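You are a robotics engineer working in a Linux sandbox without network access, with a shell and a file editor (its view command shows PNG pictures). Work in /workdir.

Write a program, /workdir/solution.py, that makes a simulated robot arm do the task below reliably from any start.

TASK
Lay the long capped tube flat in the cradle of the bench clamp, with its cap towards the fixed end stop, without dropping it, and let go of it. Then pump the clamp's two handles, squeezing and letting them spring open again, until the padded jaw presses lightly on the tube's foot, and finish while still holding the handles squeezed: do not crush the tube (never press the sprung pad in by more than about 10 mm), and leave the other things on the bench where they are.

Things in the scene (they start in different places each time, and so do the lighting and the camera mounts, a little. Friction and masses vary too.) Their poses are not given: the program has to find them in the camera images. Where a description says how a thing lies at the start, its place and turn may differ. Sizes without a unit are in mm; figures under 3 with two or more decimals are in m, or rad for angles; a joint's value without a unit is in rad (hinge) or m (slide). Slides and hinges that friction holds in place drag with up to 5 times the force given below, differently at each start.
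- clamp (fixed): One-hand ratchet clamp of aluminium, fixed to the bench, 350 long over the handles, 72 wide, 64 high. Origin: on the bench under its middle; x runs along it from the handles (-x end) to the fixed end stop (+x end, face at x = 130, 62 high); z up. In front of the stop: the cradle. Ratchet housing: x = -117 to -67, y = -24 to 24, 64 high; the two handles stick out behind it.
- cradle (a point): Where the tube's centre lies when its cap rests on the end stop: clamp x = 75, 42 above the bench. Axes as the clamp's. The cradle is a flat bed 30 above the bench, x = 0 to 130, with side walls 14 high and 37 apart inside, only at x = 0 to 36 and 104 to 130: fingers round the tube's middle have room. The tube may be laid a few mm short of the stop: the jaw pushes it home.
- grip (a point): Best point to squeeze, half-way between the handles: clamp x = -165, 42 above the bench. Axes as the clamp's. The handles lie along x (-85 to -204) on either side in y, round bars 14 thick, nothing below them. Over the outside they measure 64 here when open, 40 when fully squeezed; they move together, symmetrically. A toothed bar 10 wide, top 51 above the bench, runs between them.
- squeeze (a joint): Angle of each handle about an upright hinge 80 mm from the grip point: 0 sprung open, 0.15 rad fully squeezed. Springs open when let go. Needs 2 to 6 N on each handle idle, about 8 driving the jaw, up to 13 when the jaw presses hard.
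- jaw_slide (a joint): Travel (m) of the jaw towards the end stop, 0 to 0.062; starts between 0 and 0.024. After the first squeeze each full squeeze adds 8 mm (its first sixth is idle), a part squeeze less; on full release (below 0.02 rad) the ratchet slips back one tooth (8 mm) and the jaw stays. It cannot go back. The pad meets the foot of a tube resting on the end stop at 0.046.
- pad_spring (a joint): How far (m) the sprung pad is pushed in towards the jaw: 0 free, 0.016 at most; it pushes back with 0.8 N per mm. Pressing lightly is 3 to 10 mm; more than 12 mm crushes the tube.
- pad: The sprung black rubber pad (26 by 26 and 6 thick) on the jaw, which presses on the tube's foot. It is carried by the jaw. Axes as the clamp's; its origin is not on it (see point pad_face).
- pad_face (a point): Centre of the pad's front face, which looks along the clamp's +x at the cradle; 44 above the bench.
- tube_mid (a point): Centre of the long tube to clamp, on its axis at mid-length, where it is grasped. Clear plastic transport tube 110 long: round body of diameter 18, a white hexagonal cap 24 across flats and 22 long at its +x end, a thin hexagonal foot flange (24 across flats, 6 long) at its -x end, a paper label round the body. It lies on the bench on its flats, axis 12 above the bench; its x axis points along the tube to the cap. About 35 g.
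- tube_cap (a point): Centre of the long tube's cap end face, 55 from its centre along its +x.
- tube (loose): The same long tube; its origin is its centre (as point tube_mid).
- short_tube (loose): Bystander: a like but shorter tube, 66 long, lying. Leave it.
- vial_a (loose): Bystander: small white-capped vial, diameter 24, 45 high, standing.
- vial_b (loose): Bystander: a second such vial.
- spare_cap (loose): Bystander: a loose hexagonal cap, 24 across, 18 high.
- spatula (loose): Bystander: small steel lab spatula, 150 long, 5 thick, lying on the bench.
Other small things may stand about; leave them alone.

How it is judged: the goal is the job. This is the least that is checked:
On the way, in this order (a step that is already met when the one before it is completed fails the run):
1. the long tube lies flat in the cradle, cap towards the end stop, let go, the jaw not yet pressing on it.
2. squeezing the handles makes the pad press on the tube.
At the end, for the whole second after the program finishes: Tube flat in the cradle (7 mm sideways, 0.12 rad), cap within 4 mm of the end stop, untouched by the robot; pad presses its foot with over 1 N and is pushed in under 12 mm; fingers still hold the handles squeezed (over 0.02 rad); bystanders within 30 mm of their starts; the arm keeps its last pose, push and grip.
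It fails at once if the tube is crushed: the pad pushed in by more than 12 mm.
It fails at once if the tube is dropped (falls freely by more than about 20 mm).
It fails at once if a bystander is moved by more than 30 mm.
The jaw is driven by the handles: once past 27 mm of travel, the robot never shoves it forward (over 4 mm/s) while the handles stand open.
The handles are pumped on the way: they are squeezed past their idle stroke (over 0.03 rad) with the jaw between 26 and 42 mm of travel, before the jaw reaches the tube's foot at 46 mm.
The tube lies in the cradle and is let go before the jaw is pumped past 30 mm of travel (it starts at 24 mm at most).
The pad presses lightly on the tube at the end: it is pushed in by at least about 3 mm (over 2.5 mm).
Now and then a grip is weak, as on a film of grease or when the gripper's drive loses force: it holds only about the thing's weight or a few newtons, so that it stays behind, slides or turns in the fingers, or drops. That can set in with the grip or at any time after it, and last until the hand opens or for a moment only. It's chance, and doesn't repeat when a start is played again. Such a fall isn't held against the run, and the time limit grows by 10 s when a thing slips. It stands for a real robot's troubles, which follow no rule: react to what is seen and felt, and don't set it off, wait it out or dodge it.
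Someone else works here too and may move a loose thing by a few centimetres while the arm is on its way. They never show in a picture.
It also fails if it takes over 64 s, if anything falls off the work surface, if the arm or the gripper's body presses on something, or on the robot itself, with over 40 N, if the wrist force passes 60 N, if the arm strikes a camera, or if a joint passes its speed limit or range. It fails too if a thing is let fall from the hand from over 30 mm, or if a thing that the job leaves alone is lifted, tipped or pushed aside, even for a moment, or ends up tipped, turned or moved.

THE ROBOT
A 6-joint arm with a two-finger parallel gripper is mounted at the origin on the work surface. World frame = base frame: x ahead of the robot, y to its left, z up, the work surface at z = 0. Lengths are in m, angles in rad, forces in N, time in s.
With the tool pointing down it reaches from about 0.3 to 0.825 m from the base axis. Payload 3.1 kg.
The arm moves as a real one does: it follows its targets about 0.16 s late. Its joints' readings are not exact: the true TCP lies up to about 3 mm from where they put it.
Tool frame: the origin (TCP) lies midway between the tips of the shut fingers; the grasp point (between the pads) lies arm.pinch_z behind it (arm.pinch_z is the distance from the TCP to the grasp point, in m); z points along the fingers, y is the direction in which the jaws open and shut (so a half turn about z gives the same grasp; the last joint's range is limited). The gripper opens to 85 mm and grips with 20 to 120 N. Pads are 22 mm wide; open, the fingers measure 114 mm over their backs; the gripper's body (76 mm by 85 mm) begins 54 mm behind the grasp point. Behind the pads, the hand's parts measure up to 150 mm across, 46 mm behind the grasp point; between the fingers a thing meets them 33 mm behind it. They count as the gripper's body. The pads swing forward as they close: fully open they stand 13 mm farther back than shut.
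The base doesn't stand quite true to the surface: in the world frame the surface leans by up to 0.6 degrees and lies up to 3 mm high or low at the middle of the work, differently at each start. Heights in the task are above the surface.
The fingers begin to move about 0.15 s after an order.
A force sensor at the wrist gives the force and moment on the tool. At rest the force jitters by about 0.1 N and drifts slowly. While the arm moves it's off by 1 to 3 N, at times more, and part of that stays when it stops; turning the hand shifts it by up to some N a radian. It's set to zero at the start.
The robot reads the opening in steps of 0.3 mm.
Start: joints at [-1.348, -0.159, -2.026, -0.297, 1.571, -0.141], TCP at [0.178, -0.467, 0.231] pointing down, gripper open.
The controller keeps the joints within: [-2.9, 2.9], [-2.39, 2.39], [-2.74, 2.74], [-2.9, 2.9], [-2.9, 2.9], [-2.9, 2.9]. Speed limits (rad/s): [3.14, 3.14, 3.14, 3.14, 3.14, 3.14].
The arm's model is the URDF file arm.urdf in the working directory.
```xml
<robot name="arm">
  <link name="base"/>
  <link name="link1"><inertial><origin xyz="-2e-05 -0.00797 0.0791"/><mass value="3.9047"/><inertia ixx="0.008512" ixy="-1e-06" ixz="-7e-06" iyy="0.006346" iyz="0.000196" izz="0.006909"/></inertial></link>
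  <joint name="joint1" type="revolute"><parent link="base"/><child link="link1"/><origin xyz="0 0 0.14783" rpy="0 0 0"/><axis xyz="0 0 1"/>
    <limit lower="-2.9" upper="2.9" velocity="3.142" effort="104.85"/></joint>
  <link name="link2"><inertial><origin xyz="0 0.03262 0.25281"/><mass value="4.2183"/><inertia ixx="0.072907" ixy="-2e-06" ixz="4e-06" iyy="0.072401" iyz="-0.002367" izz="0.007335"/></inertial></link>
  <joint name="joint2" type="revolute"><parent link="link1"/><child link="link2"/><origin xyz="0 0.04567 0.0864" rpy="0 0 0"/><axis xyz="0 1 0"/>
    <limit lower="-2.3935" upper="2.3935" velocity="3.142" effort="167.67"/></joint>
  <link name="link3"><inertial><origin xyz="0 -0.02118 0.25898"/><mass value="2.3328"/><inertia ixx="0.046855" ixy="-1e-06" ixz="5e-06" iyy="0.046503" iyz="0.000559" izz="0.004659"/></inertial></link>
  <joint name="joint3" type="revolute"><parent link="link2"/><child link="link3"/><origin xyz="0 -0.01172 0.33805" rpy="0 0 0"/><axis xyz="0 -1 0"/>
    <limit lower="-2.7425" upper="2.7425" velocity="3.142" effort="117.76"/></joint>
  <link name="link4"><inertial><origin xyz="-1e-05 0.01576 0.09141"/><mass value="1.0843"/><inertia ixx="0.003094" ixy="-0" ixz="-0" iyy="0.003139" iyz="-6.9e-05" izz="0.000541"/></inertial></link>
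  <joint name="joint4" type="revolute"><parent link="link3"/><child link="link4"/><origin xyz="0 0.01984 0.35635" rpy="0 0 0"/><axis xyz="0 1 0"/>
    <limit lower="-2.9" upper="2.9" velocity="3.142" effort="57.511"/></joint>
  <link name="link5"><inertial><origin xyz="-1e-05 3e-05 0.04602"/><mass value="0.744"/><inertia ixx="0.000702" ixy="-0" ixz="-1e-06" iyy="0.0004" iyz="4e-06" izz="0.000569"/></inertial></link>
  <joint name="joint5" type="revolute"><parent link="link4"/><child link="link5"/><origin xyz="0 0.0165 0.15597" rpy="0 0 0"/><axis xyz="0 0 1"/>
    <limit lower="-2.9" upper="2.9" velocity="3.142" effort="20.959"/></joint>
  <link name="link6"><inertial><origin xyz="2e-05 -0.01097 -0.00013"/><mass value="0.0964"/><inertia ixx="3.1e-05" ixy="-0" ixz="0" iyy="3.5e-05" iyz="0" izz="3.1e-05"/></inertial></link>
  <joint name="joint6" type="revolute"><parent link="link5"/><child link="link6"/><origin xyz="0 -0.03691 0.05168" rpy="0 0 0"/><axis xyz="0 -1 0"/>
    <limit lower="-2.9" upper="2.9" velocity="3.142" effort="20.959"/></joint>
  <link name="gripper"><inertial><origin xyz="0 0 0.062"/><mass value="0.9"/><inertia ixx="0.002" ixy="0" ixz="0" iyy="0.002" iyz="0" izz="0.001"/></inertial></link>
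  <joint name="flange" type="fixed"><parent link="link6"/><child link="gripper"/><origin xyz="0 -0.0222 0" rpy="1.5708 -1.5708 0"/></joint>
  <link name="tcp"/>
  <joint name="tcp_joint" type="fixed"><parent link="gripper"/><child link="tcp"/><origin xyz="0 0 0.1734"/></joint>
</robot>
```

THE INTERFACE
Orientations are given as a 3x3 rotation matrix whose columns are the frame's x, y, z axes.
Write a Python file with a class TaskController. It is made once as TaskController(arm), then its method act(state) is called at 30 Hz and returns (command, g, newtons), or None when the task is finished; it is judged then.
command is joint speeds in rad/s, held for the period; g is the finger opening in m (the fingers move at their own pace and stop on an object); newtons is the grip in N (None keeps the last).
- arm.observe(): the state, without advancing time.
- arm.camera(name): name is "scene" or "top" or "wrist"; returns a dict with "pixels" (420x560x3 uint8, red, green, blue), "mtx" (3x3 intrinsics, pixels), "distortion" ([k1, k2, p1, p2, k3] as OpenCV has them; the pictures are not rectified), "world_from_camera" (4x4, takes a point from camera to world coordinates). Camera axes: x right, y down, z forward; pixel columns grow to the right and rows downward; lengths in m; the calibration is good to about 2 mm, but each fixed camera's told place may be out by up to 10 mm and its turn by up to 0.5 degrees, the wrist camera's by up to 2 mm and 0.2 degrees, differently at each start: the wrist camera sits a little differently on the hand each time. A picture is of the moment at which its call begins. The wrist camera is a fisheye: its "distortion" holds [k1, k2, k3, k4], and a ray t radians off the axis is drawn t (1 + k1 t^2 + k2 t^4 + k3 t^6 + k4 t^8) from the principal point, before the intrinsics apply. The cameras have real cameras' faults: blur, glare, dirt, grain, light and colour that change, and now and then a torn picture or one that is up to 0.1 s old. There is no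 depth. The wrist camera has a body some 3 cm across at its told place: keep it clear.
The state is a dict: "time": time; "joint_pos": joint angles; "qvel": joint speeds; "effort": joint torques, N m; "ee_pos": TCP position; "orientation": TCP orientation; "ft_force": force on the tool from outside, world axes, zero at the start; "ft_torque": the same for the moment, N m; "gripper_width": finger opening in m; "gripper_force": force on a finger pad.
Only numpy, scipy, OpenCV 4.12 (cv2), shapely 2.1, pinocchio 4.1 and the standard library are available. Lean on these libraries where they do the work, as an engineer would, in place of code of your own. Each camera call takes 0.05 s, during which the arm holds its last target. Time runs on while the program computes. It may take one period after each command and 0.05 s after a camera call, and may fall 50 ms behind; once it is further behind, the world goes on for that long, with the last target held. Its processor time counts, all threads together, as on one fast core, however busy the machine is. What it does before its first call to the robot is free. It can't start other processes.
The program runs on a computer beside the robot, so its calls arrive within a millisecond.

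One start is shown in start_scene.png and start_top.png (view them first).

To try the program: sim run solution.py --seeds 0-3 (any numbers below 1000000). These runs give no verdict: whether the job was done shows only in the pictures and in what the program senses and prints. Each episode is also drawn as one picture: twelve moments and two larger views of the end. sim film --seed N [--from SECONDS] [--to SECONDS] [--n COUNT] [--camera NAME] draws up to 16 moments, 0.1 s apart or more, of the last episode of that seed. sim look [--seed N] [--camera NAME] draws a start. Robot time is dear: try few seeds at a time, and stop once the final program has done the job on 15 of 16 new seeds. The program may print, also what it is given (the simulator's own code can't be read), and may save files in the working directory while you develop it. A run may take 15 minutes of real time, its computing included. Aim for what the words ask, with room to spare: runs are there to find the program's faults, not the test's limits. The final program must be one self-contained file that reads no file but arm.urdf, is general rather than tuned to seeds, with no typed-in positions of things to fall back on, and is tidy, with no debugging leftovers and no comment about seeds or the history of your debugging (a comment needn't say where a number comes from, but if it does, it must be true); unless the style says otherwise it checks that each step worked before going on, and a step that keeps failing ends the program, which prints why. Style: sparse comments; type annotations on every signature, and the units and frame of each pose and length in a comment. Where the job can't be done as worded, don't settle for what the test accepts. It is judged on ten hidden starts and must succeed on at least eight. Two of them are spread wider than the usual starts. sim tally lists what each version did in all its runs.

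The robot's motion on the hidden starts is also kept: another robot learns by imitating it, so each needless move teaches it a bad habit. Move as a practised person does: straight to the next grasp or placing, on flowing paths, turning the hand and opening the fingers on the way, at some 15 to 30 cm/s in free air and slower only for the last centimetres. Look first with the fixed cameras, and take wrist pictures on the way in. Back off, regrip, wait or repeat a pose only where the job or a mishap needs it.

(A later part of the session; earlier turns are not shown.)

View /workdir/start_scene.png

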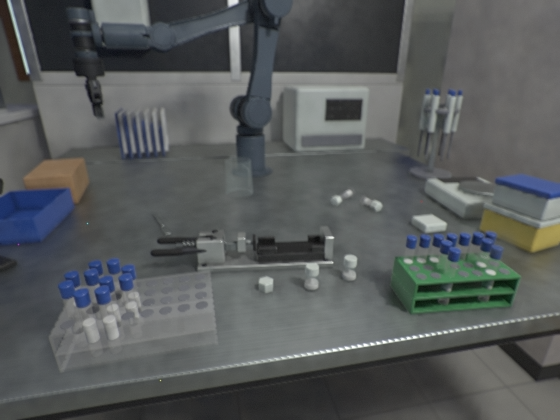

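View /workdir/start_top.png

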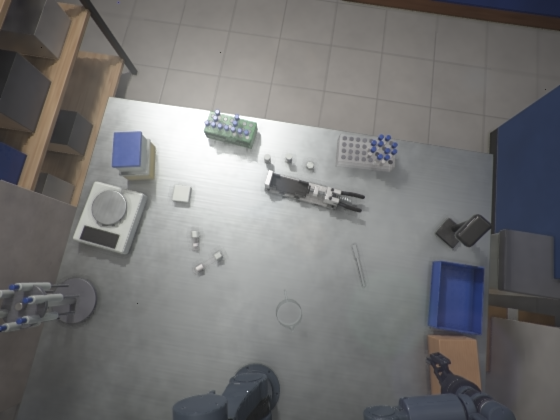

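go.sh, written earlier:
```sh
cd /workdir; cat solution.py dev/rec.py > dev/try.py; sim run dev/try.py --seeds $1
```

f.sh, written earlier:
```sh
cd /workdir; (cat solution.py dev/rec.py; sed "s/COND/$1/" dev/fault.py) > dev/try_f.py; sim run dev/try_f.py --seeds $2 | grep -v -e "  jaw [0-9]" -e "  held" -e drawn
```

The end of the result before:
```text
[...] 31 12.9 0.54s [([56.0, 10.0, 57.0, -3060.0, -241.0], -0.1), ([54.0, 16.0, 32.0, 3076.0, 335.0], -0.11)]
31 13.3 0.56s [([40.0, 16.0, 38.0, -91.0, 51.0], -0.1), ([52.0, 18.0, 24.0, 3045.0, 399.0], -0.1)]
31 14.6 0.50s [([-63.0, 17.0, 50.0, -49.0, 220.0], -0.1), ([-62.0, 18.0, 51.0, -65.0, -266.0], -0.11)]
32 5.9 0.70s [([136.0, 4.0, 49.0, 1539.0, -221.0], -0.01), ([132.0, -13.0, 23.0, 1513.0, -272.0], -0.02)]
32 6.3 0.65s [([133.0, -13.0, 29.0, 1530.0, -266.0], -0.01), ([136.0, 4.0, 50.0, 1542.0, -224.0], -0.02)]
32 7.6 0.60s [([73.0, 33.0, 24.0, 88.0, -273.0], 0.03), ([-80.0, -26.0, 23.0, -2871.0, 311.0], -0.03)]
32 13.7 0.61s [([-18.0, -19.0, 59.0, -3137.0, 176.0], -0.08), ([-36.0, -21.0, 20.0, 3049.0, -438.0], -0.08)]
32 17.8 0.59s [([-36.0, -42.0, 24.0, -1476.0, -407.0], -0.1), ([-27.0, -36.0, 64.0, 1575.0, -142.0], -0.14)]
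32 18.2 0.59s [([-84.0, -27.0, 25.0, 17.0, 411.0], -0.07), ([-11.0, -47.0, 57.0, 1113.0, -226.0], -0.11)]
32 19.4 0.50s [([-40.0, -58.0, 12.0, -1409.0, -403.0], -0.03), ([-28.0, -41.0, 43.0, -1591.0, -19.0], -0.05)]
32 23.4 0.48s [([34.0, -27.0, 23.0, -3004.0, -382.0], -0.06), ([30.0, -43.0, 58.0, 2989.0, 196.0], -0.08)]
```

```bash
cd /workdir && cat -n solution.py | sed -n 1,520p
```

```bash
cd /workdir && cat -n solution.py | sed -n 520,1100p; cat dev/f.sh dev/go.sh
```

```text
     1	"""Lay the long tube in the bench clamp, then pump the clamp until its pad presses lightly on the tube.
     2	
     3	A pose is (x, y, z, yaw, pitch), in m and rad, in the world frame unless a comment says otherwise. The hand's pose
     4	is that of the TCP: yaw and pitch are those of the tool's x axis, and at pitch 0 the fingers point straight down.
     5	"""
     6	from collections import deque
     7	from dataclasses import dataclass
     8	from functools import cached_property
     9	from itertools import product
    10	from typing import Any, Callable, Generator, Iterator
    11	
    12	import cv2
    13	import numpy as np
    14	np.set_printoptions(suppress=True)
    15	import pinocchio as pin
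    16	from scipy.interpolate import BSpline
    17	from scipy.ndimage import gaussian_filter1d
    18	from shapely import Polygon, box
    19	
    20	Array = np.ndarray
    21	Steps = Generator[None, None, Any]  # yields once per control period
    22	
    23	DT = 1 / 30  # s
    24	MM = 1e-3  # m
    25	UP = np.array([0.0, 0.0, 1.0, 0.0, 0.0])  # world z, as a pose offset
    26	
    27	
    28	def frame(pose: Array) -> pin.SE3:
    29	    return pin.SE3(pin.rpy.rpyToMatrix(0.0, pose[4], pose[3]), np.array(pose[:3], float))
    30	
    31	
    32	def pose_of(placement: pin.SE3) -> Array:
    33	    axis = placement.rotation[:, 0]
    34	    return np.r_[placement.translation, np.arctan2(axis[1], axis[0]), -np.arcsin(np.clip(axis[2], -1, 1))]
    35	
    36	
    37	def compose(pose: Array, offset: Array) -> Array:
    38	    """The pose that `offset` (m, rad, in the frame of `pose`) has in the parent frame of `pose`."""
    39	    return pose_of(frame(pose) * frame(offset))
    40	
    41	
    42	def relative(pose: Array, other: Array) -> Array:
    43	    """`other` in the frame of `pose` (m, rad)."""
    44	    return pose_of(frame(pose).inverse() * frame(other))
    45	
    46	
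    47	def to_local(pose: Array, points: Array) -> Array:
    48	    """World points (m) in the frame of `pose`."""
    49	    return (points - pose[:3]) @ frame(pose).rotation
    50	
    51	
    52	def wrap(angle: float | Array) -> float | Array:
    53	    return (angle + np.pi) % (2 * np.pi) - np.pi
    54	
    55	
    56	def unit(vectors: Array) -> Array:
    57	    return vectors / np.linalg.norm(vectors, axis=-1, keepdims=True)
    58	
    59	
    60	# ---------------------------------------------------------------- pictures
    61	
    62	
    63	class View:
    64	    """A picture with its camera's geometry. For the wrist camera, `state` is the robot's state at that moment."""
    65	
    66	    def __init__(self, shot: dict, state: dict | None = None) -> None:
    67	        self.state = state
    68	        self.eye = shot["world_from_camera"][:3, 3]  # m, world
    69	        self.axes = shot["world_from_camera"][:3, :3]
    70	        self.mtx, self.distortion = shot["mtx"], shot["distortion"]
    71	        rgb = shot["pixels"].astype(np.float32)
    72	        self.rgb = rgb if state else cv2.undistort(rgb, self.mtx, self.distortion)
    73	        self.grey = np.log(cv2.cvtColor(self.rgb, cv2.COLOR_RGB2GRAY) + 20)
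    74	
    75	    @cached_property
    76	    def ivory(self) -> Array:
    77	        """Log brightness plus warmth of colour, in which the tube's cap and label stand out best."""
    78	        warmth = np.log((self.rgb[..., :2].mean(2) + 20) / (self.rgb[..., 2] + 20))
    79	        return self.grey + 3 * cv2.GaussianBlur(warmth, (0, 0), 1)
    80	
    81	    def pixels(self, points: Array) -> Array:
    82	        """Column and row of world points (m)."""
    83	        rays = (points.reshape(-1, 3) - self.eye) @ self.axes
    84	        flat = rays[:, :2] / np.maximum(rays[:, 2:], MM)
    85	        if self.state:
    86	            uv = cv2.fisheye.distortPoints(flat[None], self.mtx, self.distortion)
    87	        else:
    88	            uv = flat * self.mtx.diagonal()[:2] + self.mtx[:2, 2]
    89	        return uv.reshape(*points.shape[:-1], 2).astype(np.float32)
    90	
    91	    def sample(self, points: Array, image: Array | None = None) -> Array:
    92	        """Picture values (log brightness by default) at a two-dimensional array of world points (m)."""
    93	        return cv2.remap(self.grey if image is None else image, self.pixels(points), None, cv2.INTER_LINEAR,
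    94	                         borderMode=cv2.BORDER_REPLICATE)
    95	
    96	    def sees(self, points: Array) -> Array:
    97	        """Which world points (m) lie in the picture and are not hidden by the hand."""
    98	        uv = self.pixels(points)
    99	        seen = ((uv > 4) & (uv < np.array(self.grey.shape[::-1]) - 5)).all(-1)
   100	        if not self.state:
   101	            return seen
   102	        tool = self.state["orientation"]
   103	        eye = (self.eye - self.state["ee_pos"]) @ tool  # m, tool frame
   104	        rays = (points - self.eye) @ tool
   105	        half = self.state["gripper_width"] / 2
   106	        hidden = unit(points - self.eye) @ self.axes[:, 2] < 0.3
   107	        for x in (0.012, -0.012):  # m, tool frame: the planes of the fingers' front and back
   108	            along = (x - eye[0]) / np.minimum(rays[..., 0], -1e-6)
   109	            y, z = eye[1] + along * rays[..., 1], eye[2] + along * rays[..., 2]
   110	            hidden |= (along < 1) & (z < 0.002 - pad_setback(2 * half)) & (abs(y) > half - 0.002)
   111	        return seen & ~hidden & (rays[..., 0] > -0.78 * rays[..., 2])
   112	
   113	
   114	def pad_setback(opening: float) -> float:
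   115	    """How far (m, tool z) the finger tips stand behind the TCP at this opening (m)."""
   116	    return 0.013 * (opening / 0.085) ** 2
   117	
   118	
   119	def plane_grid(centre: Array, half: float, step: float) -> Array:
   120	    """A level square of world points (m) about `centre`; columns run along x, rows along y."""
   121	    ticks = np.arange(-int(half / step), int(half / step) + 1) * step
   122	    x, y = np.meshgrid(ticks, ticks)
   123	    return np.stack([x, y, 0 * x], -1) + centre
   124	
   125	
   126	def turned(image: Array, yaw: float) -> Array:
   127	    """A square plan view, turned so that the direction `yaw` (rad) runs along its rows."""
   128	    middle = (len(image) - 1) / 2
   129	    return cv2.warpAffine(image, cv2.getRotationMatrix2D((middle, middle), np.degrees(yaw), 1), image.shape[:2])
   130	
   131	
   132	# ---------------------------------------------------------------- edge models
   133	# An edge is (start, end, a point on its inner side, contrast, weight), the points in mm in the thing's frame.
   134	# Contrast is +1 where the inner side is the brighter one, -1 where it is the darker one, and 0 where that varies.
   135	
   136	Edges = list[tuple]
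   137	Model = Callable[[Array], Edges]  # takes the camera's place (mm, the thing's frame)
   138	
   139	
   140	def outline(corners: list[tuple], z: float, contrast: float, weight: float = 1.0) -> Edges:
   141	    """The sides of a level convex polygon."""
   142	    points = np.c_[corners, [z] * len(corners)]
   143	    return [(a, b, points.mean(0), contrast, weight) for a, b in zip(points, np.roll(points, 1, 0))]
   144	
   145	
   146	def rod(eye: Array, xs: tuple, y: float, z: float, radius: float, contrast: float, weight: float) -> Edges:
   147	    """Both outlines of a round bar along x, in pieces between the stations `xs`."""
   148	    side = radius * unit(np.array([0, z - eye[2], eye[1] - y]))
   149	    return [((a, y, z) + s * side, (b, y, z) + s * side, (a, y, z), contrast, weight)
   150	            for a, b in zip(xs, xs[1:]) for s in (-1, 1)]
   151	
   152	
   153	HEXAGON = np.array([[0, np.cos(a), np.sin(a)] for a in np.arange(7) * np.pi / 3])
   154	
   155	
   156	def prism_ends(eye: Array, x0: float, x1: float, radius: float, contrast: float, weight: float) -> Edges:
   157	    """The visible rims of a hexagonal prism along x that lies on a flat."""
   158	    edges, centre = [], np.array([(x0 + x1) / 2, 0, 0])
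   159	    for a, b in zip(radius * HEXAGON, radius * HEXAGON[1:]):
   160	        sight = unit(eye - centre - (a + b) / 2)
   161	        facing = unit(a + b) @ sight
   162	        for x, way in ((x0, -1), (x1, 1)):
   163	            if facing > 0.25:
   164	                edges.append((a + [x, 0, 0], b + [x, 0, 0], a + centre, contrast, weight * facing))
   165	            elif facing < -0.25 and way * sight[0] > 0.25:
   166	                edges.append((a + [x, 0, 0], b + [x, 0, 0], (x, 0, 0), 0, -0.5 * weight * facing))
   167	    return edges
   168	
   169	
   170	def tube_model(eye: Array) -> Edges:
   171	    across = HEXAGON[:6] @ [0, -eye[2], eye[1]]
   172	    corners = 13.86 * HEXAGON[[across.argmin(), across.argmax()]]
   173	    edges = [(c + [x, 0, 0], c + [x + 11, 0, 0], (x, 0, 0), 0.3, 1.0) for c in corners for x in (33, 44)]
   174	    edges += prism_ends(eye, 33, 55, 13.86, 0.4, 1.0)
   175	    edges += rod(eye, (-43.8, -32, -19.5), 0, 0, 9.1, 0, 1.0) + prism_ends(eye, -43.8, -19.5, 10, 0, 0.8)
   176	    edges += rod(eye, (-17, 6, 30), 0, 0, 9, 0.2, 0.9)
   177	    return edges + prism_ends(eye, -55, -49, 13.86, 0, 0.5)
   178	
   179	
   180	def clamp_model(eye: Array, handles_open: bool = True) -> Edges:
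   181	    edges = [((130, y, 62), (130, y + 17, 62), (138, 0, 62), 1, 1.5) for y in (-26, -8.5, 9)]
   182	    edges += outline([(130, 26.3), (146, 26.3), (146, -26.3), (130, -26.3)], 62, 0.4)[1:]
   183	    edges += [((-67, y, 64), (-67, y + 24, 64), (-80, 0, 64), 0.5, 1.0) for y in (-24, 0)]
   184	    edges += [((-87, -8, 64), (-87, 8, 64), (-80, 0, 64), 1, 1.0)]
   185	    for s in (-1, 1):
   186	        far = s * eye[1] < 26
   187	        for a, b, z in ((2, 34, 44), (42, 70, 30), (70, 98, 30), (104, 122, 44)):
   188	            z = z if far else 11
   189	            edges.append(((a, 26.4 * s, z), (b, 26.4 * s, z), (a, 0, z), -1, 1.0))
   190	        if eye[0] < 0:
   191	            edges.append(((0, 15 * s, 11), (0, 26 * s, 11), (10, 20 * s, 11), -1, 0.5))
   192	        edges += outline([(-85, 15.5 * s) + 6.6 * c[1:] for c in HEXAGON[:6]], 66, -1, 0.5)
   193	        cheek = (-105, 16 * s, 64)
   194	        edges += [((-115, 9 * s, 64), (-115, 22 * s, 64), cheek, 1, 1.0),
   195	                  ((-115, 8.8 * s, 64), (-93, 8.8 * s, 64), cheek, 1, 1.0),
   196	                  ((-115, 21.8 * s, 64), (-93, 21.8 * s, 64), cheek, 0.5, 1.0)]
   197	        if handles_open:
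   198	            edges += rod(eye, (-196, -180, -164), 25 * s, 42, 7, -1, 1.0)
   199	            edges.append(((-204, 22 * s, 42), (-204, 28 * s, 42), (-190, 25 * s, 42), -1, 1.0))
   200	    return edges
   201	
   202	
   203	def jaw_model(eye: Array, travel: float) -> Edges:
   204	    """The cross edges of the jaw and the end of its toothed bar, at `travel` (mm)."""
   205	    back, front, tail = travel - 62, travel - 48, travel - 184
   206	    edges = [((x, y, 62), (x, y + 9, 62), (back + 7, 0, 62), contrast, weight)
   207	             for x, contrast, weight in ((back, 0.6, 1.0), (front, 1, 1.3)) for y in (-13.5, -4.5, 4.5)]
   208	    if eye[0] < back - 20:
   209	        edges += [((back, y, 32), (back, y + 7, 32), (back, y, 62), 0.2, 0.7) for y in (-14, 7)]
   210	    return edges + [((tail, -5, 46), (tail, 5, 46), (tail + 9, 0, 46), 0.2, 1.5)]
   211	
   212	
   213	class Scan:
   214	    """The brightness steps that lie across each edge of a model at `pose`, out to `reach` pixels on either side."""
   215	
   216	    STEP = 0.5  # pixels
   217	
   218	    def __init__(self, view: View, model: Model, pose: Array, reach: float) -> None:
   219	        rotation = frame(pose).rotation
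   220	        start, end, inner, contrast, weight = map(np.array, zip(*model(to_local(pose, view.eye) / MM)))
   221	        start, end, inner = (p * MM @ rotation.T + pose[:3] for p in (start, end, inner))
   222	        middle = (start + end) / 2
   223	        normal = unit(np.cross(end - start, middle - view.eye))
   224	        normal *= np.sign(((middle - inner) * normal).sum(1))[:, None]
   225	        pitch = np.linalg.norm(middle - view.eye, axis=1) / view.mtx[1, 1]  # m per pixel
   226	        self.offsets = np.arange(-round(reach / self.STEP), round(reach / self.STEP) + 1) * self.STEP
   227	        stations = start[:, None] + np.linspace(0.15, 0.85, 6)[:, None] * (end - start)[:, None]
   228	        uv = view.pixels(stations)
   229	        across = view.pixels(stations + (normal * pitch[:, None])[:, None]) - uv
   230	        taps = uv[:, :, None] + across[:, :, None] * self.offsets[:, None].astype(np.float32)
   231	        profile = cv2.remap(view.rgb, taps.reshape(len(start), -1, 2), None, cv2.INTER_LINEAR,
   232	                            borderMode=cv2.BORDER_REPLICATE).reshape(len(start), 6, -1, 3).mean(1) + 20
   233	        bright, warm = profile @ [0.3, 0.6, 0.1], np.log(profile) @ [1, -0.2, -0.8]
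   234	        slope = -gaussian_filter1d(bright / bright.mean(1, keepdims=True), 1.2, order=1, mode="nearest") / self.STEP
   235	        tint = -gaussian_filter1d(warm, 2.2, order=1, mode="nearest") / self.STEP
   236	        slope /= 0.014 + 0.6 * np.median(abs(slope))
   237	        size = np.hypot(slope, tint.clip(0) / (0.001 + np.median(abs(tint))))  # the tube is warmer than the bench
   238	        before, after = np.roll(size, 1, 1), np.roll(size, -1, 1)
   239	        peak = (size > before) & (size >= after)
   240	        peak[:, [0, -1]] = False
   241	        self.signs = slope / (size + 1e-9)
   242	        wrong = np.clip(-self.signs * contrast[:, None], 0, 1)
   243	        self.strength = peak * size**2 / (size**2 + 1) * (1 - wrong) * (size / (size.max(1, keepdims=True) + 1e-9)) ** 0.4
   244	        self.places = self.offsets + peak * self.STEP * (after - before) / (2 * np.maximum(2 * size - before - after, 1e-9))
   245	        self.weight = weight * view.sees(stations).all(1)
   246	        self.share = self.weight.sum() / weight.sum()
   247	        lever = np.cross(middle - pose[:3], normal)
   248	        self.jacobian = np.c_[normal, lever[:, 2], lever @ rotation[:, 1]] / pitch[:, None]  # pixels per m or rad
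   249	
   250	    def best_of(self, moves: Array, blur: float) -> tuple[Array, Array]:
   251	        """The pose change among `moves` that puts most edges on steps, to within `blur` pixels, and all the scores."""
   252	        closeness = np.exp(-0.5 * ((self.offsets[:, None] - self.offsets) / blur) ** 2).astype(np.float32)
   253	        table = (self.strength[:, None].astype(np.float32) * closeness).max(2)
   254	        index = np.rint((moves @ self.jacobian.T - self.offsets[0]) / self.STEP).astype(int)
   255	        scores = table[np.arange(len(table)), index.clip(0, len(self.offsets) - 1)] @ self.weight
   256	        return moves[scores.argmax()], scores / max(self.weight.sum(), 1e-6)
   257	
   258	    def match(self, move: Array, bloom: float, blur: float) -> tuple[Array, Array, Array]:
< truncated lines 259-264 >
...xp(-0.5 * (misfit / blur) ** 2)
   265	        pick = np.arange(len(support)), support.argmax(1)
   266	        return support[pick] * self.weight, self.places[pick], self.signs[pick]
   267	
   268	
   269	@dataclass
   270	class Fit:
   271	    pose: Array
   272	    quality: float  # 0 to 1: how much of the visible model lies on brightness steps
   273	    share: float  # 0 to 1: how much of the model is visible
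   274	
   275	
   276	def fit_model(view: View, model: Model, guess: Array, search: tuple, spread: tuple) -> Fit:
   277	    """Search within +-`search` (m, rad) of `guess`, then refine; `spread` (m, rad) is the prior's deviation."""
   278	    pose = guess.copy()
   279	    scan = Scan(view, model, pose, 1)
   280	    gain = abs(scan.jacobian) * (scan.weight > 0)[:, None]  # pixels per m or rad
   281	    extent = gain.max(0) * search
   282	    if extent.any():
   283	        counts = np.minimum(np.ceil(extent / 1.6), 8).astype(int)
   284	        axes = [np.linspace(-r, r, 2 * n + 1) if n else [0.0] for r, n in zip(search, counts)]
   285	        moves = np.stack(np.meshgrid(*axes), -1).reshape(-1, 5)
   286	        pose += Scan(view, model, pose, min((gain @ search).max() + 3, 28)).best_of(moves, 1.3)[0]
   287	    prior, bloom = np.diag(1 / np.square([*spread, 0.4])), 0.2
   288	    for blurs in ((2.0, 1.6, 1.3, 1.0), (1.2, 1.0, 0.8, 0.8)):
   289	        scan, move = Scan(view, model, pose, 6), np.zeros(5)
   290	        for blur in blurs:
   291	            support, places, signs = scan.match(move, bloom, blur)
   292	            jacobian = np.c_[scan.jacobian, signs]
   293	            weighted = jacobian.T * support / 0.5**2
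   294	            solution = np.linalg.solve(weighted @ jacobian + prior, weighted @ places + prior @ np.r_[guess - pose, 0.2])
   295	            move, bloom = solution[:5], solution[5]
   296	        pose += move
   297	    return Fit(pose, scan.match(move, bloom, 0.8)[0].sum() / max(scan.weight.sum(), 1e-6), scan.share)
   298	
   299	
   300	# ---------------------------------------------------------------- searching
   301	
   302	WORK_CENTRE = np.array([0.55, 0.0, 0.0])  # m, world: the middle of the arm's reach, straight ahead
   303	WORK_RADIUS = 0.35  # m
   304	
   305	
   306	def find_clamp(view: View) -> Fit:
   307	    """Search a fixed camera's picture for the clamp's dark bed and handles; the edge model picks among the hits."""
   308	    step = 0.004  # m
   309	    plan = view.sample(plane_grid(WORK_CENTRE + [0, 0, 0.042], 0.5, step))
   310	    plan = np.tanh((plan - cv2.GaussianBlur(plan, (0, 0), 8)) / 0.3)
   311	    x, y = np.meshgrid(np.arange(-54, 39) * 4.0, abs(np.arange(-11, 12)) * 4.0)  # mm, clamp frame
   312	    bed = (x > 0) & (x < 130) & (y < 26)
   313	    handles = (x > -204) & (x < -117) & (abs(y - 24) < 7)
   314	    metal = ((x > -117) & (x < -67) | (x > 130) & (x < 146)) & (y < 26)
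   315	    template = cv2.GaussianBlur((0.4 * metal - 0.6 * bed - handles).astype(np.float32), (0, 0), 0.8)
   316	    hits = []
   317	    for yaw in np.radians(np.arange(0, 360, 4)):
   318	        _, score, _, corner = cv2.minMaxLoc(cv2.matchTemplate(turned(plan, yaw), template, cv2.TM_CCOEFF_NORMED))
   319	        offset = (np.array(corner) + [54, 11] - len(plan) // 2) * step
   320	        hits.append((score, compose(np.r_[WORK_CENTRE, yaw, 0], np.r_[offset, 0, 0, 0])))
   321	    hits.sort(key=lambda hit: -hit[0])
   322	    fits = [fit_model(view, clamp_model, pose, (0.008, 0.008, 0, 0.04, 0), (0.02, 0.02, 0.002, 0.1, 0.001))
   323	            for _, pose in hits[:10]]
   324	    return max(fits, key=lambda fit: fit.quality)
   325	
   326	
   327	def on_clamp(clamp: Array, points: Array, margin: float) -> Array:
   328	    """Which world points (m) lie over the clamp, or within `margin` (m) of it."""
   329	    local = to_local(clamp, points)
   330	    return (abs(local[..., 0] + 0.029) < 0.175 + margin) & (abs(local[..., 1]) < 0.036 + margin)
   331	
   332	
   333	def tube_candidates(view: View, centre: Array, half: float, clamp: Array | None, most: int) -> Steps:
   334	    """Search a square of half-width `half` (m) about `centre` (m, world) for a cap and a label the right way apart.
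   335	
   336	    Returns (score, pose) pairs, best first. With `clamp` given, the clamp is left out.
   337	    """
   338	    step = 0.002  # m
   339	    grid = plane_grid(centre + [0, 0, 0.004], half + 0.06, step)
   340	    plan = cv2.GaussianBlur(view.sample(grid, view.ivory), (0, 0), 0.7)
   341	    coarse = grid[::3, ::3]
   342	    usable = view.sees(coarse)
   343	    if clamp is not None:
   344	        usable &= ~on_clamp(clamp, coarse, 0.003)
   345	    usable = cv2.resize(usable.astype(np.float32), plan.shape)
   346	    slopes = np.dstack([cv2.Sobel(plan, -1, 1, 0), cv2.Sobel(plan, -1, 0, 1)]) * usable[..., None]
   347	    size = np.hypot(slopes[..., 0], slopes[..., 1])
   348	    noise = np.median(size[usable > 0]) if usable.any() else 0.0
   349	    clutter = cv2.blur(np.minimum(size, 4 * noise + 0.1) + noise * (1 - usable), (45, 45))
   350	    slopes /= (1.5 * clutter + 0.06)[..., None]
   351	    middle = len(plan) // 2
   352	    from_centre, from_work, from_base = (np.linalg.norm(grid[..., :2] - point[:2], axis=-1)
   353	                                         for point in (centre, WORK_CENTRE, np.zeros(2)))
   354	    inside = ((from_centre < half) & (from_work < WORK_RADIUS) & (abs(from_base - 0.56) < 0.26)).astype(np.float32)
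   355	
   356	    def at(image: Array, x: float, y: float = 0.0) -> Array:  # x, y in mm, tube frame
   357	        return np.roll(image, (-round(y * MM / step), -round(x * MM / step)), (0, 1))
   358	
   359	    def rising(slope: Array) -> Array:
   360	        return np.maximum(slope, -0.8 * slope) / (abs(slope) + 1)
   361	
   362	    hits = []
   363	    for count, yaw in enumerate(np.radians(np.arange(0, 180, 6))):
   364	        u, v = cv2.split(turned(slopes, yaw))
   365	        cos, sin = float(np.cos(yaw)), float(np.sin(yaw))
   366	        along, across = cv2.blur(cos * u + sin * v, (1, 9)), cv2.blur(cos * v - sin * u, (11, 1))
   367	        back, front, right, left = rising(along), rising(-along), rising(across), rising(-across)
   368	        cap, label = (np.sqrt((at(back, -x) + at(front, x)) * (at(right, 0, -y) + at(left, 0, y)))
   369	                      for x, y in ((11, 13), (12, 9)))
   370	        wall = abs(cv2.blur(across, (15, 1)))
   371	        wall /= wall + 0.5
   372	        beside = cv2.blur(np.maximum(right, left), (31, 3))
   373	        body = 0.25 * (at(wall, 0, 9) + at(wall, 0, -9)) - 0.8 * cv2.blur(np.maximum(back, front), (15, 1))
   374	        crowding = 0.8 * np.minimum(at(beside, 0, 24), at(beside, 0, -24))
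   375	        allowed = turned(inside, yaw)
   376	        for way in (1, -1):
   377	            score = (np.sqrt(abs(at(cap, 44 * way) * at(label, -32 * way))) + at(body, 6 * way) - crowding) * allowed
   378	            _, best, _, place = cv2.minMaxLoc(score)
   379	            offset = np.r_[(np.array(place) - middle) * step, 0, np.pi * (way < 0), 0]
   380	            hits.append((best, compose(np.r_[centre, yaw, 0], offset)))
   381	        if (count + 1) % max(1, 400_000 // plan.size) == 0:
   382	            yield
   383	    distinct = []
   384	    for score, pose in sorted(hits, key=lambda hit: -hit[0]):
   385	        if all(np.linalg.norm(pose[:2] - other[:2]) > 0.02 or abs(np.sin(pose[3] - other[3])) > 0.4
   386	               for _, other in distinct):
   387	            distinct.append((score, pose))
   388	    return distinct[:most]
   389	
   390	
   391	def end_for_end(tube: Array) -> Array:
   392	    """The tube pose in which cap and label change places."""
   393	    return compose(tube, np.array([0.012, 0, 0, np.pi, 0]))
   394	
   395	
   396	def finish(steps: Steps) -> Any:
   397	    """Run a computation to its end at once."""
   398	    try:
   399	        while True:
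   400	            next(steps)
   401	    except StopIteration as end:
   402	        return end.value
   403	
   404	
   405	def propped_poses(view: View, tube: Array, bench: float) -> list[Array]:
   406	    """Poses on or against the clamp that look from `view` as `tube` does; `bench` is the bench's world z (m)."""
   407	    rays = np.array([compose(tube, np.array([x, 0, 0, 0, 0]))[:3] for x in (0.044, -0.032)]) - view.eye
   408	    poses = []
   409	    for heights in ((12, 40), (40, 12), (42, 42), (56, 56), (66, 46), (46, 60)):  # mm: cap and label
   410	        cap, label = view.eye + rays * ((bench + np.array(heights) * MM - view.eye[2]) / rays[:, 2])[:, None]
   411	        axis = unit(cap - label)
   412	        poses.append(np.r_[(cap + label) / 2 - 0.006 * axis, np.arctan2(axis[1], axis[0]), -np.arcsin(axis[2])])
   413	    return poses
   414	
   415	
   416	def cap_likeness(view: View, tube: Array) -> float:
   417	    """How much the +x end of `tube` looks like the cap, which is wider and less yellow than the label."""
   418	    x, y = np.meshgrid(np.arange(36, 53), np.arange(-16, 17))  # mm, tube frame
   419	    points = np.stack([x, y, 0 * x + 5], -1) * MM @ frame(tube).rotation.T + tube[:3]
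   420	    slope, off_axis = abs(np.gradient(view.sample(points, view.ivory).mean(1))), abs(y[:, 0])
   421	    _, green, blue = view.sample(points, view.rgb)[off_axis < 7].mean((0, 1)) + 1
   422	    return slope[off_axis >= 12].mean() / (slope[off_axis >= 5].mean() + 1e-6) + 4 * np.log(blue / green)
   423	
   424	
   425	def measure_jaw(view: View, clamp: Array, low: float, high: float) -> float | None:
   426	    """The jaw's travel (m), searched from `low` to `high`, or None if the picture does not show it."""
   427	    middle, half = (low + high) / 2, (high - low) / 2
   428	    scan = Scan(view, lambda eye: jaw_model(eye, middle / MM), clamp, half / 0.0007 + 3)
   429	    shifts = np.arange(-half, half, 0.0002)
   430	    along = np.r_[frame(clamp).rotation[:, 0], 0, 0]
   431	    move, scores = scan.best_of(shifts[:, None] * along, 0.8)
   432	    return middle + move @ along if scan.share > 0.6 and scores.max() > 0.42 else None
   433	
   434	
   435	def middle_pose(poses: list[Array]) -> Array:
   436	    offsets = np.array(poses) - poses[-1]
   437	    offsets[:, 3] = wrap(offsets[:, 3])
   438	    return poses[-1] + np.median(offsets, 0)
   439	
   440	
   441	def agree(a: Array, b: Array, distance: float, angle: float) -> bool:
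   442	    return np.linalg.norm(a[:2] - b[:2]) < distance and abs(wrap(a[3] - b[3])) < angle
   443	
   444	
   445	# ---------------------------------------------------------------- the arm
   446	
   447	SPEED = 0.28  # m/s in free air
   448	ACCELERATION = 0.8  # m/s^2
   449	METRIC = np.array([1, 1, 1, 0.14, 0.25])  # m of path that a unit of each pose coordinate counts for
   450	FLIP = np.diag([1.0, -1.0, -1.0])  # from a hand pose's axes to the tool's
   451	WRIST_RANGE = 2.84  # rad, the last joint
   452	HOME = np.array([-1.348, -0.159, -2.026, -0.297, 1.571, -0.141])  # rad: the servos' target at the start
   453	
   454	
   455	class Robot:
   456	    """Turns the wanted hand pose into joint speeds, and follows paths."""
   457	
   458	    def __init__(self, state: dict) -> None:
   459	        self.model = pin.buildModelFromUrdf("arm.urdf")
   460	        self.data = self.model.createData()
   461	        self.tcp = self.model.getFrameId("tcp")
   462	        self.state = state
   463	        self.joints = state["joint_pos"].copy()  # rad: wanted
   464	        self.sent = (HOME if abs(self.joints - HOME).max() < 0.02 else self.joints).copy()  # rad: the servos' target
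   465	        self.lagged = self.joints.copy()  # rad: where the joints should be by now
   466	        self.history = deque([(state["time"], self.joints)], maxlen=8)
   467	        self.trim = np.zeros(6)  # rad: makes up for joint friction
   468	        self.pose = pose_of(pin.SE3(state["orientation"] @ FLIP, state["ee_pos"]))  # wanted
   469	        self.opening = state["gripper_width"]  # m: wanted
   470	        self.grip = 40.0  # N
   471	
   472	    def measured(self, state: dict | None = None) -> Array:
   473	        state = state or self.state
   474	        pose = pose_of(pin.SE3(state["orientation"] @ FLIP, state["ee_pos"]))
   475	        pose[3] = self.pose[3] + wrap(pose[3] - self.pose[3])
   476	        return pose
   477	
   478	    def solve(self, pose: Array, joints: Array) -> Array:
   479	        goal = frame(pose)
   480	        for _ in range(12):
   481	            jacobian = pin.computeFrameJacobian(self.model, self.data, joints, self.tcp, pin.LOCAL_WORLD_ALIGNED)
   482	            pin.framesForwardKinematics(self.model, self.data, joints)
   483	            now = self.data.oMf[self.tcp]
   484	            error = np.r_[goal.translation - now.translation, pin.log3(goal.rotation @ FLIP @ now.rotation.T)]
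   485	            if np.linalg.norm(error) < 1e-6:
   486	                break
   487	            change = jacobian.T @ np.linalg.solve(jacobian @ jacobian.T + 1e-5 * np.eye(6), error)
   488	            joints = joints + change / max(1.0, abs(change).max() / 0.5)
   489	        return joints
   490	
   491	    def wrist_yaw(self, pose: Array) -> tuple[float, bool]:
   492	        """The yaw (rad) of `pose`, unwrapped to suit the last joint, and whether that joint can reach it."""
   493	        azimuth = np.arctan2(pose[1], pose[0])
   494	        centre = azimuth + self.solve(np.r_[pose[:3], azimuth, 0], np.r_[azimuth, self.joints[1:5], 0])[5]
   495	        turn = wrap(pose[3] - centre)
   496	        return centre + turn, abs(turn) < WRIST_RANGE
   497	
   498	    def command(self) -> Array:
   499	        now = self.state["time"]
   500	        times, past = zip(*self.history)
   501	        delayed = np.array([np.interp(now - 0.08, times, column) for column in np.transpose(past)])
   502	        self.lagged += (delayed - self.lagged) * (1 - np.exp(-(now - times[-1]) / 0.095))
   503	        self.trim += 0.3 * (np.clip(0.8 * (self.lagged - self.state["joint_pos"]), -0.01, 0.01) - self.trim)
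   504	        self.joints = np.clip(self.solve(self.pose, self.joints), -2.87, 2.87)
   505	        self.history.append((now, self.joints))
   506	        speeds = (self.joints + self.trim - self.sent) / DT
   507	        speeds /= max(1.0, abs(speeds).max() / 2.7)
   508	        self.sent += speeds * DT
   509	        return speeds
   510	
   511	    def wait(self, seconds: float, until: Callable[[], bool] = lambda: False) -> Steps:
   512	        """Returns whether the condition came true in time."""
   513	        end = self.state["time"] + seconds
   514	        while not until():
   515	            if self.state["time"] >= end:
   516	                return False
   517	            yield
   518	        return True
   519	
   520	    def arrived(self, within: float) -> bool:
```

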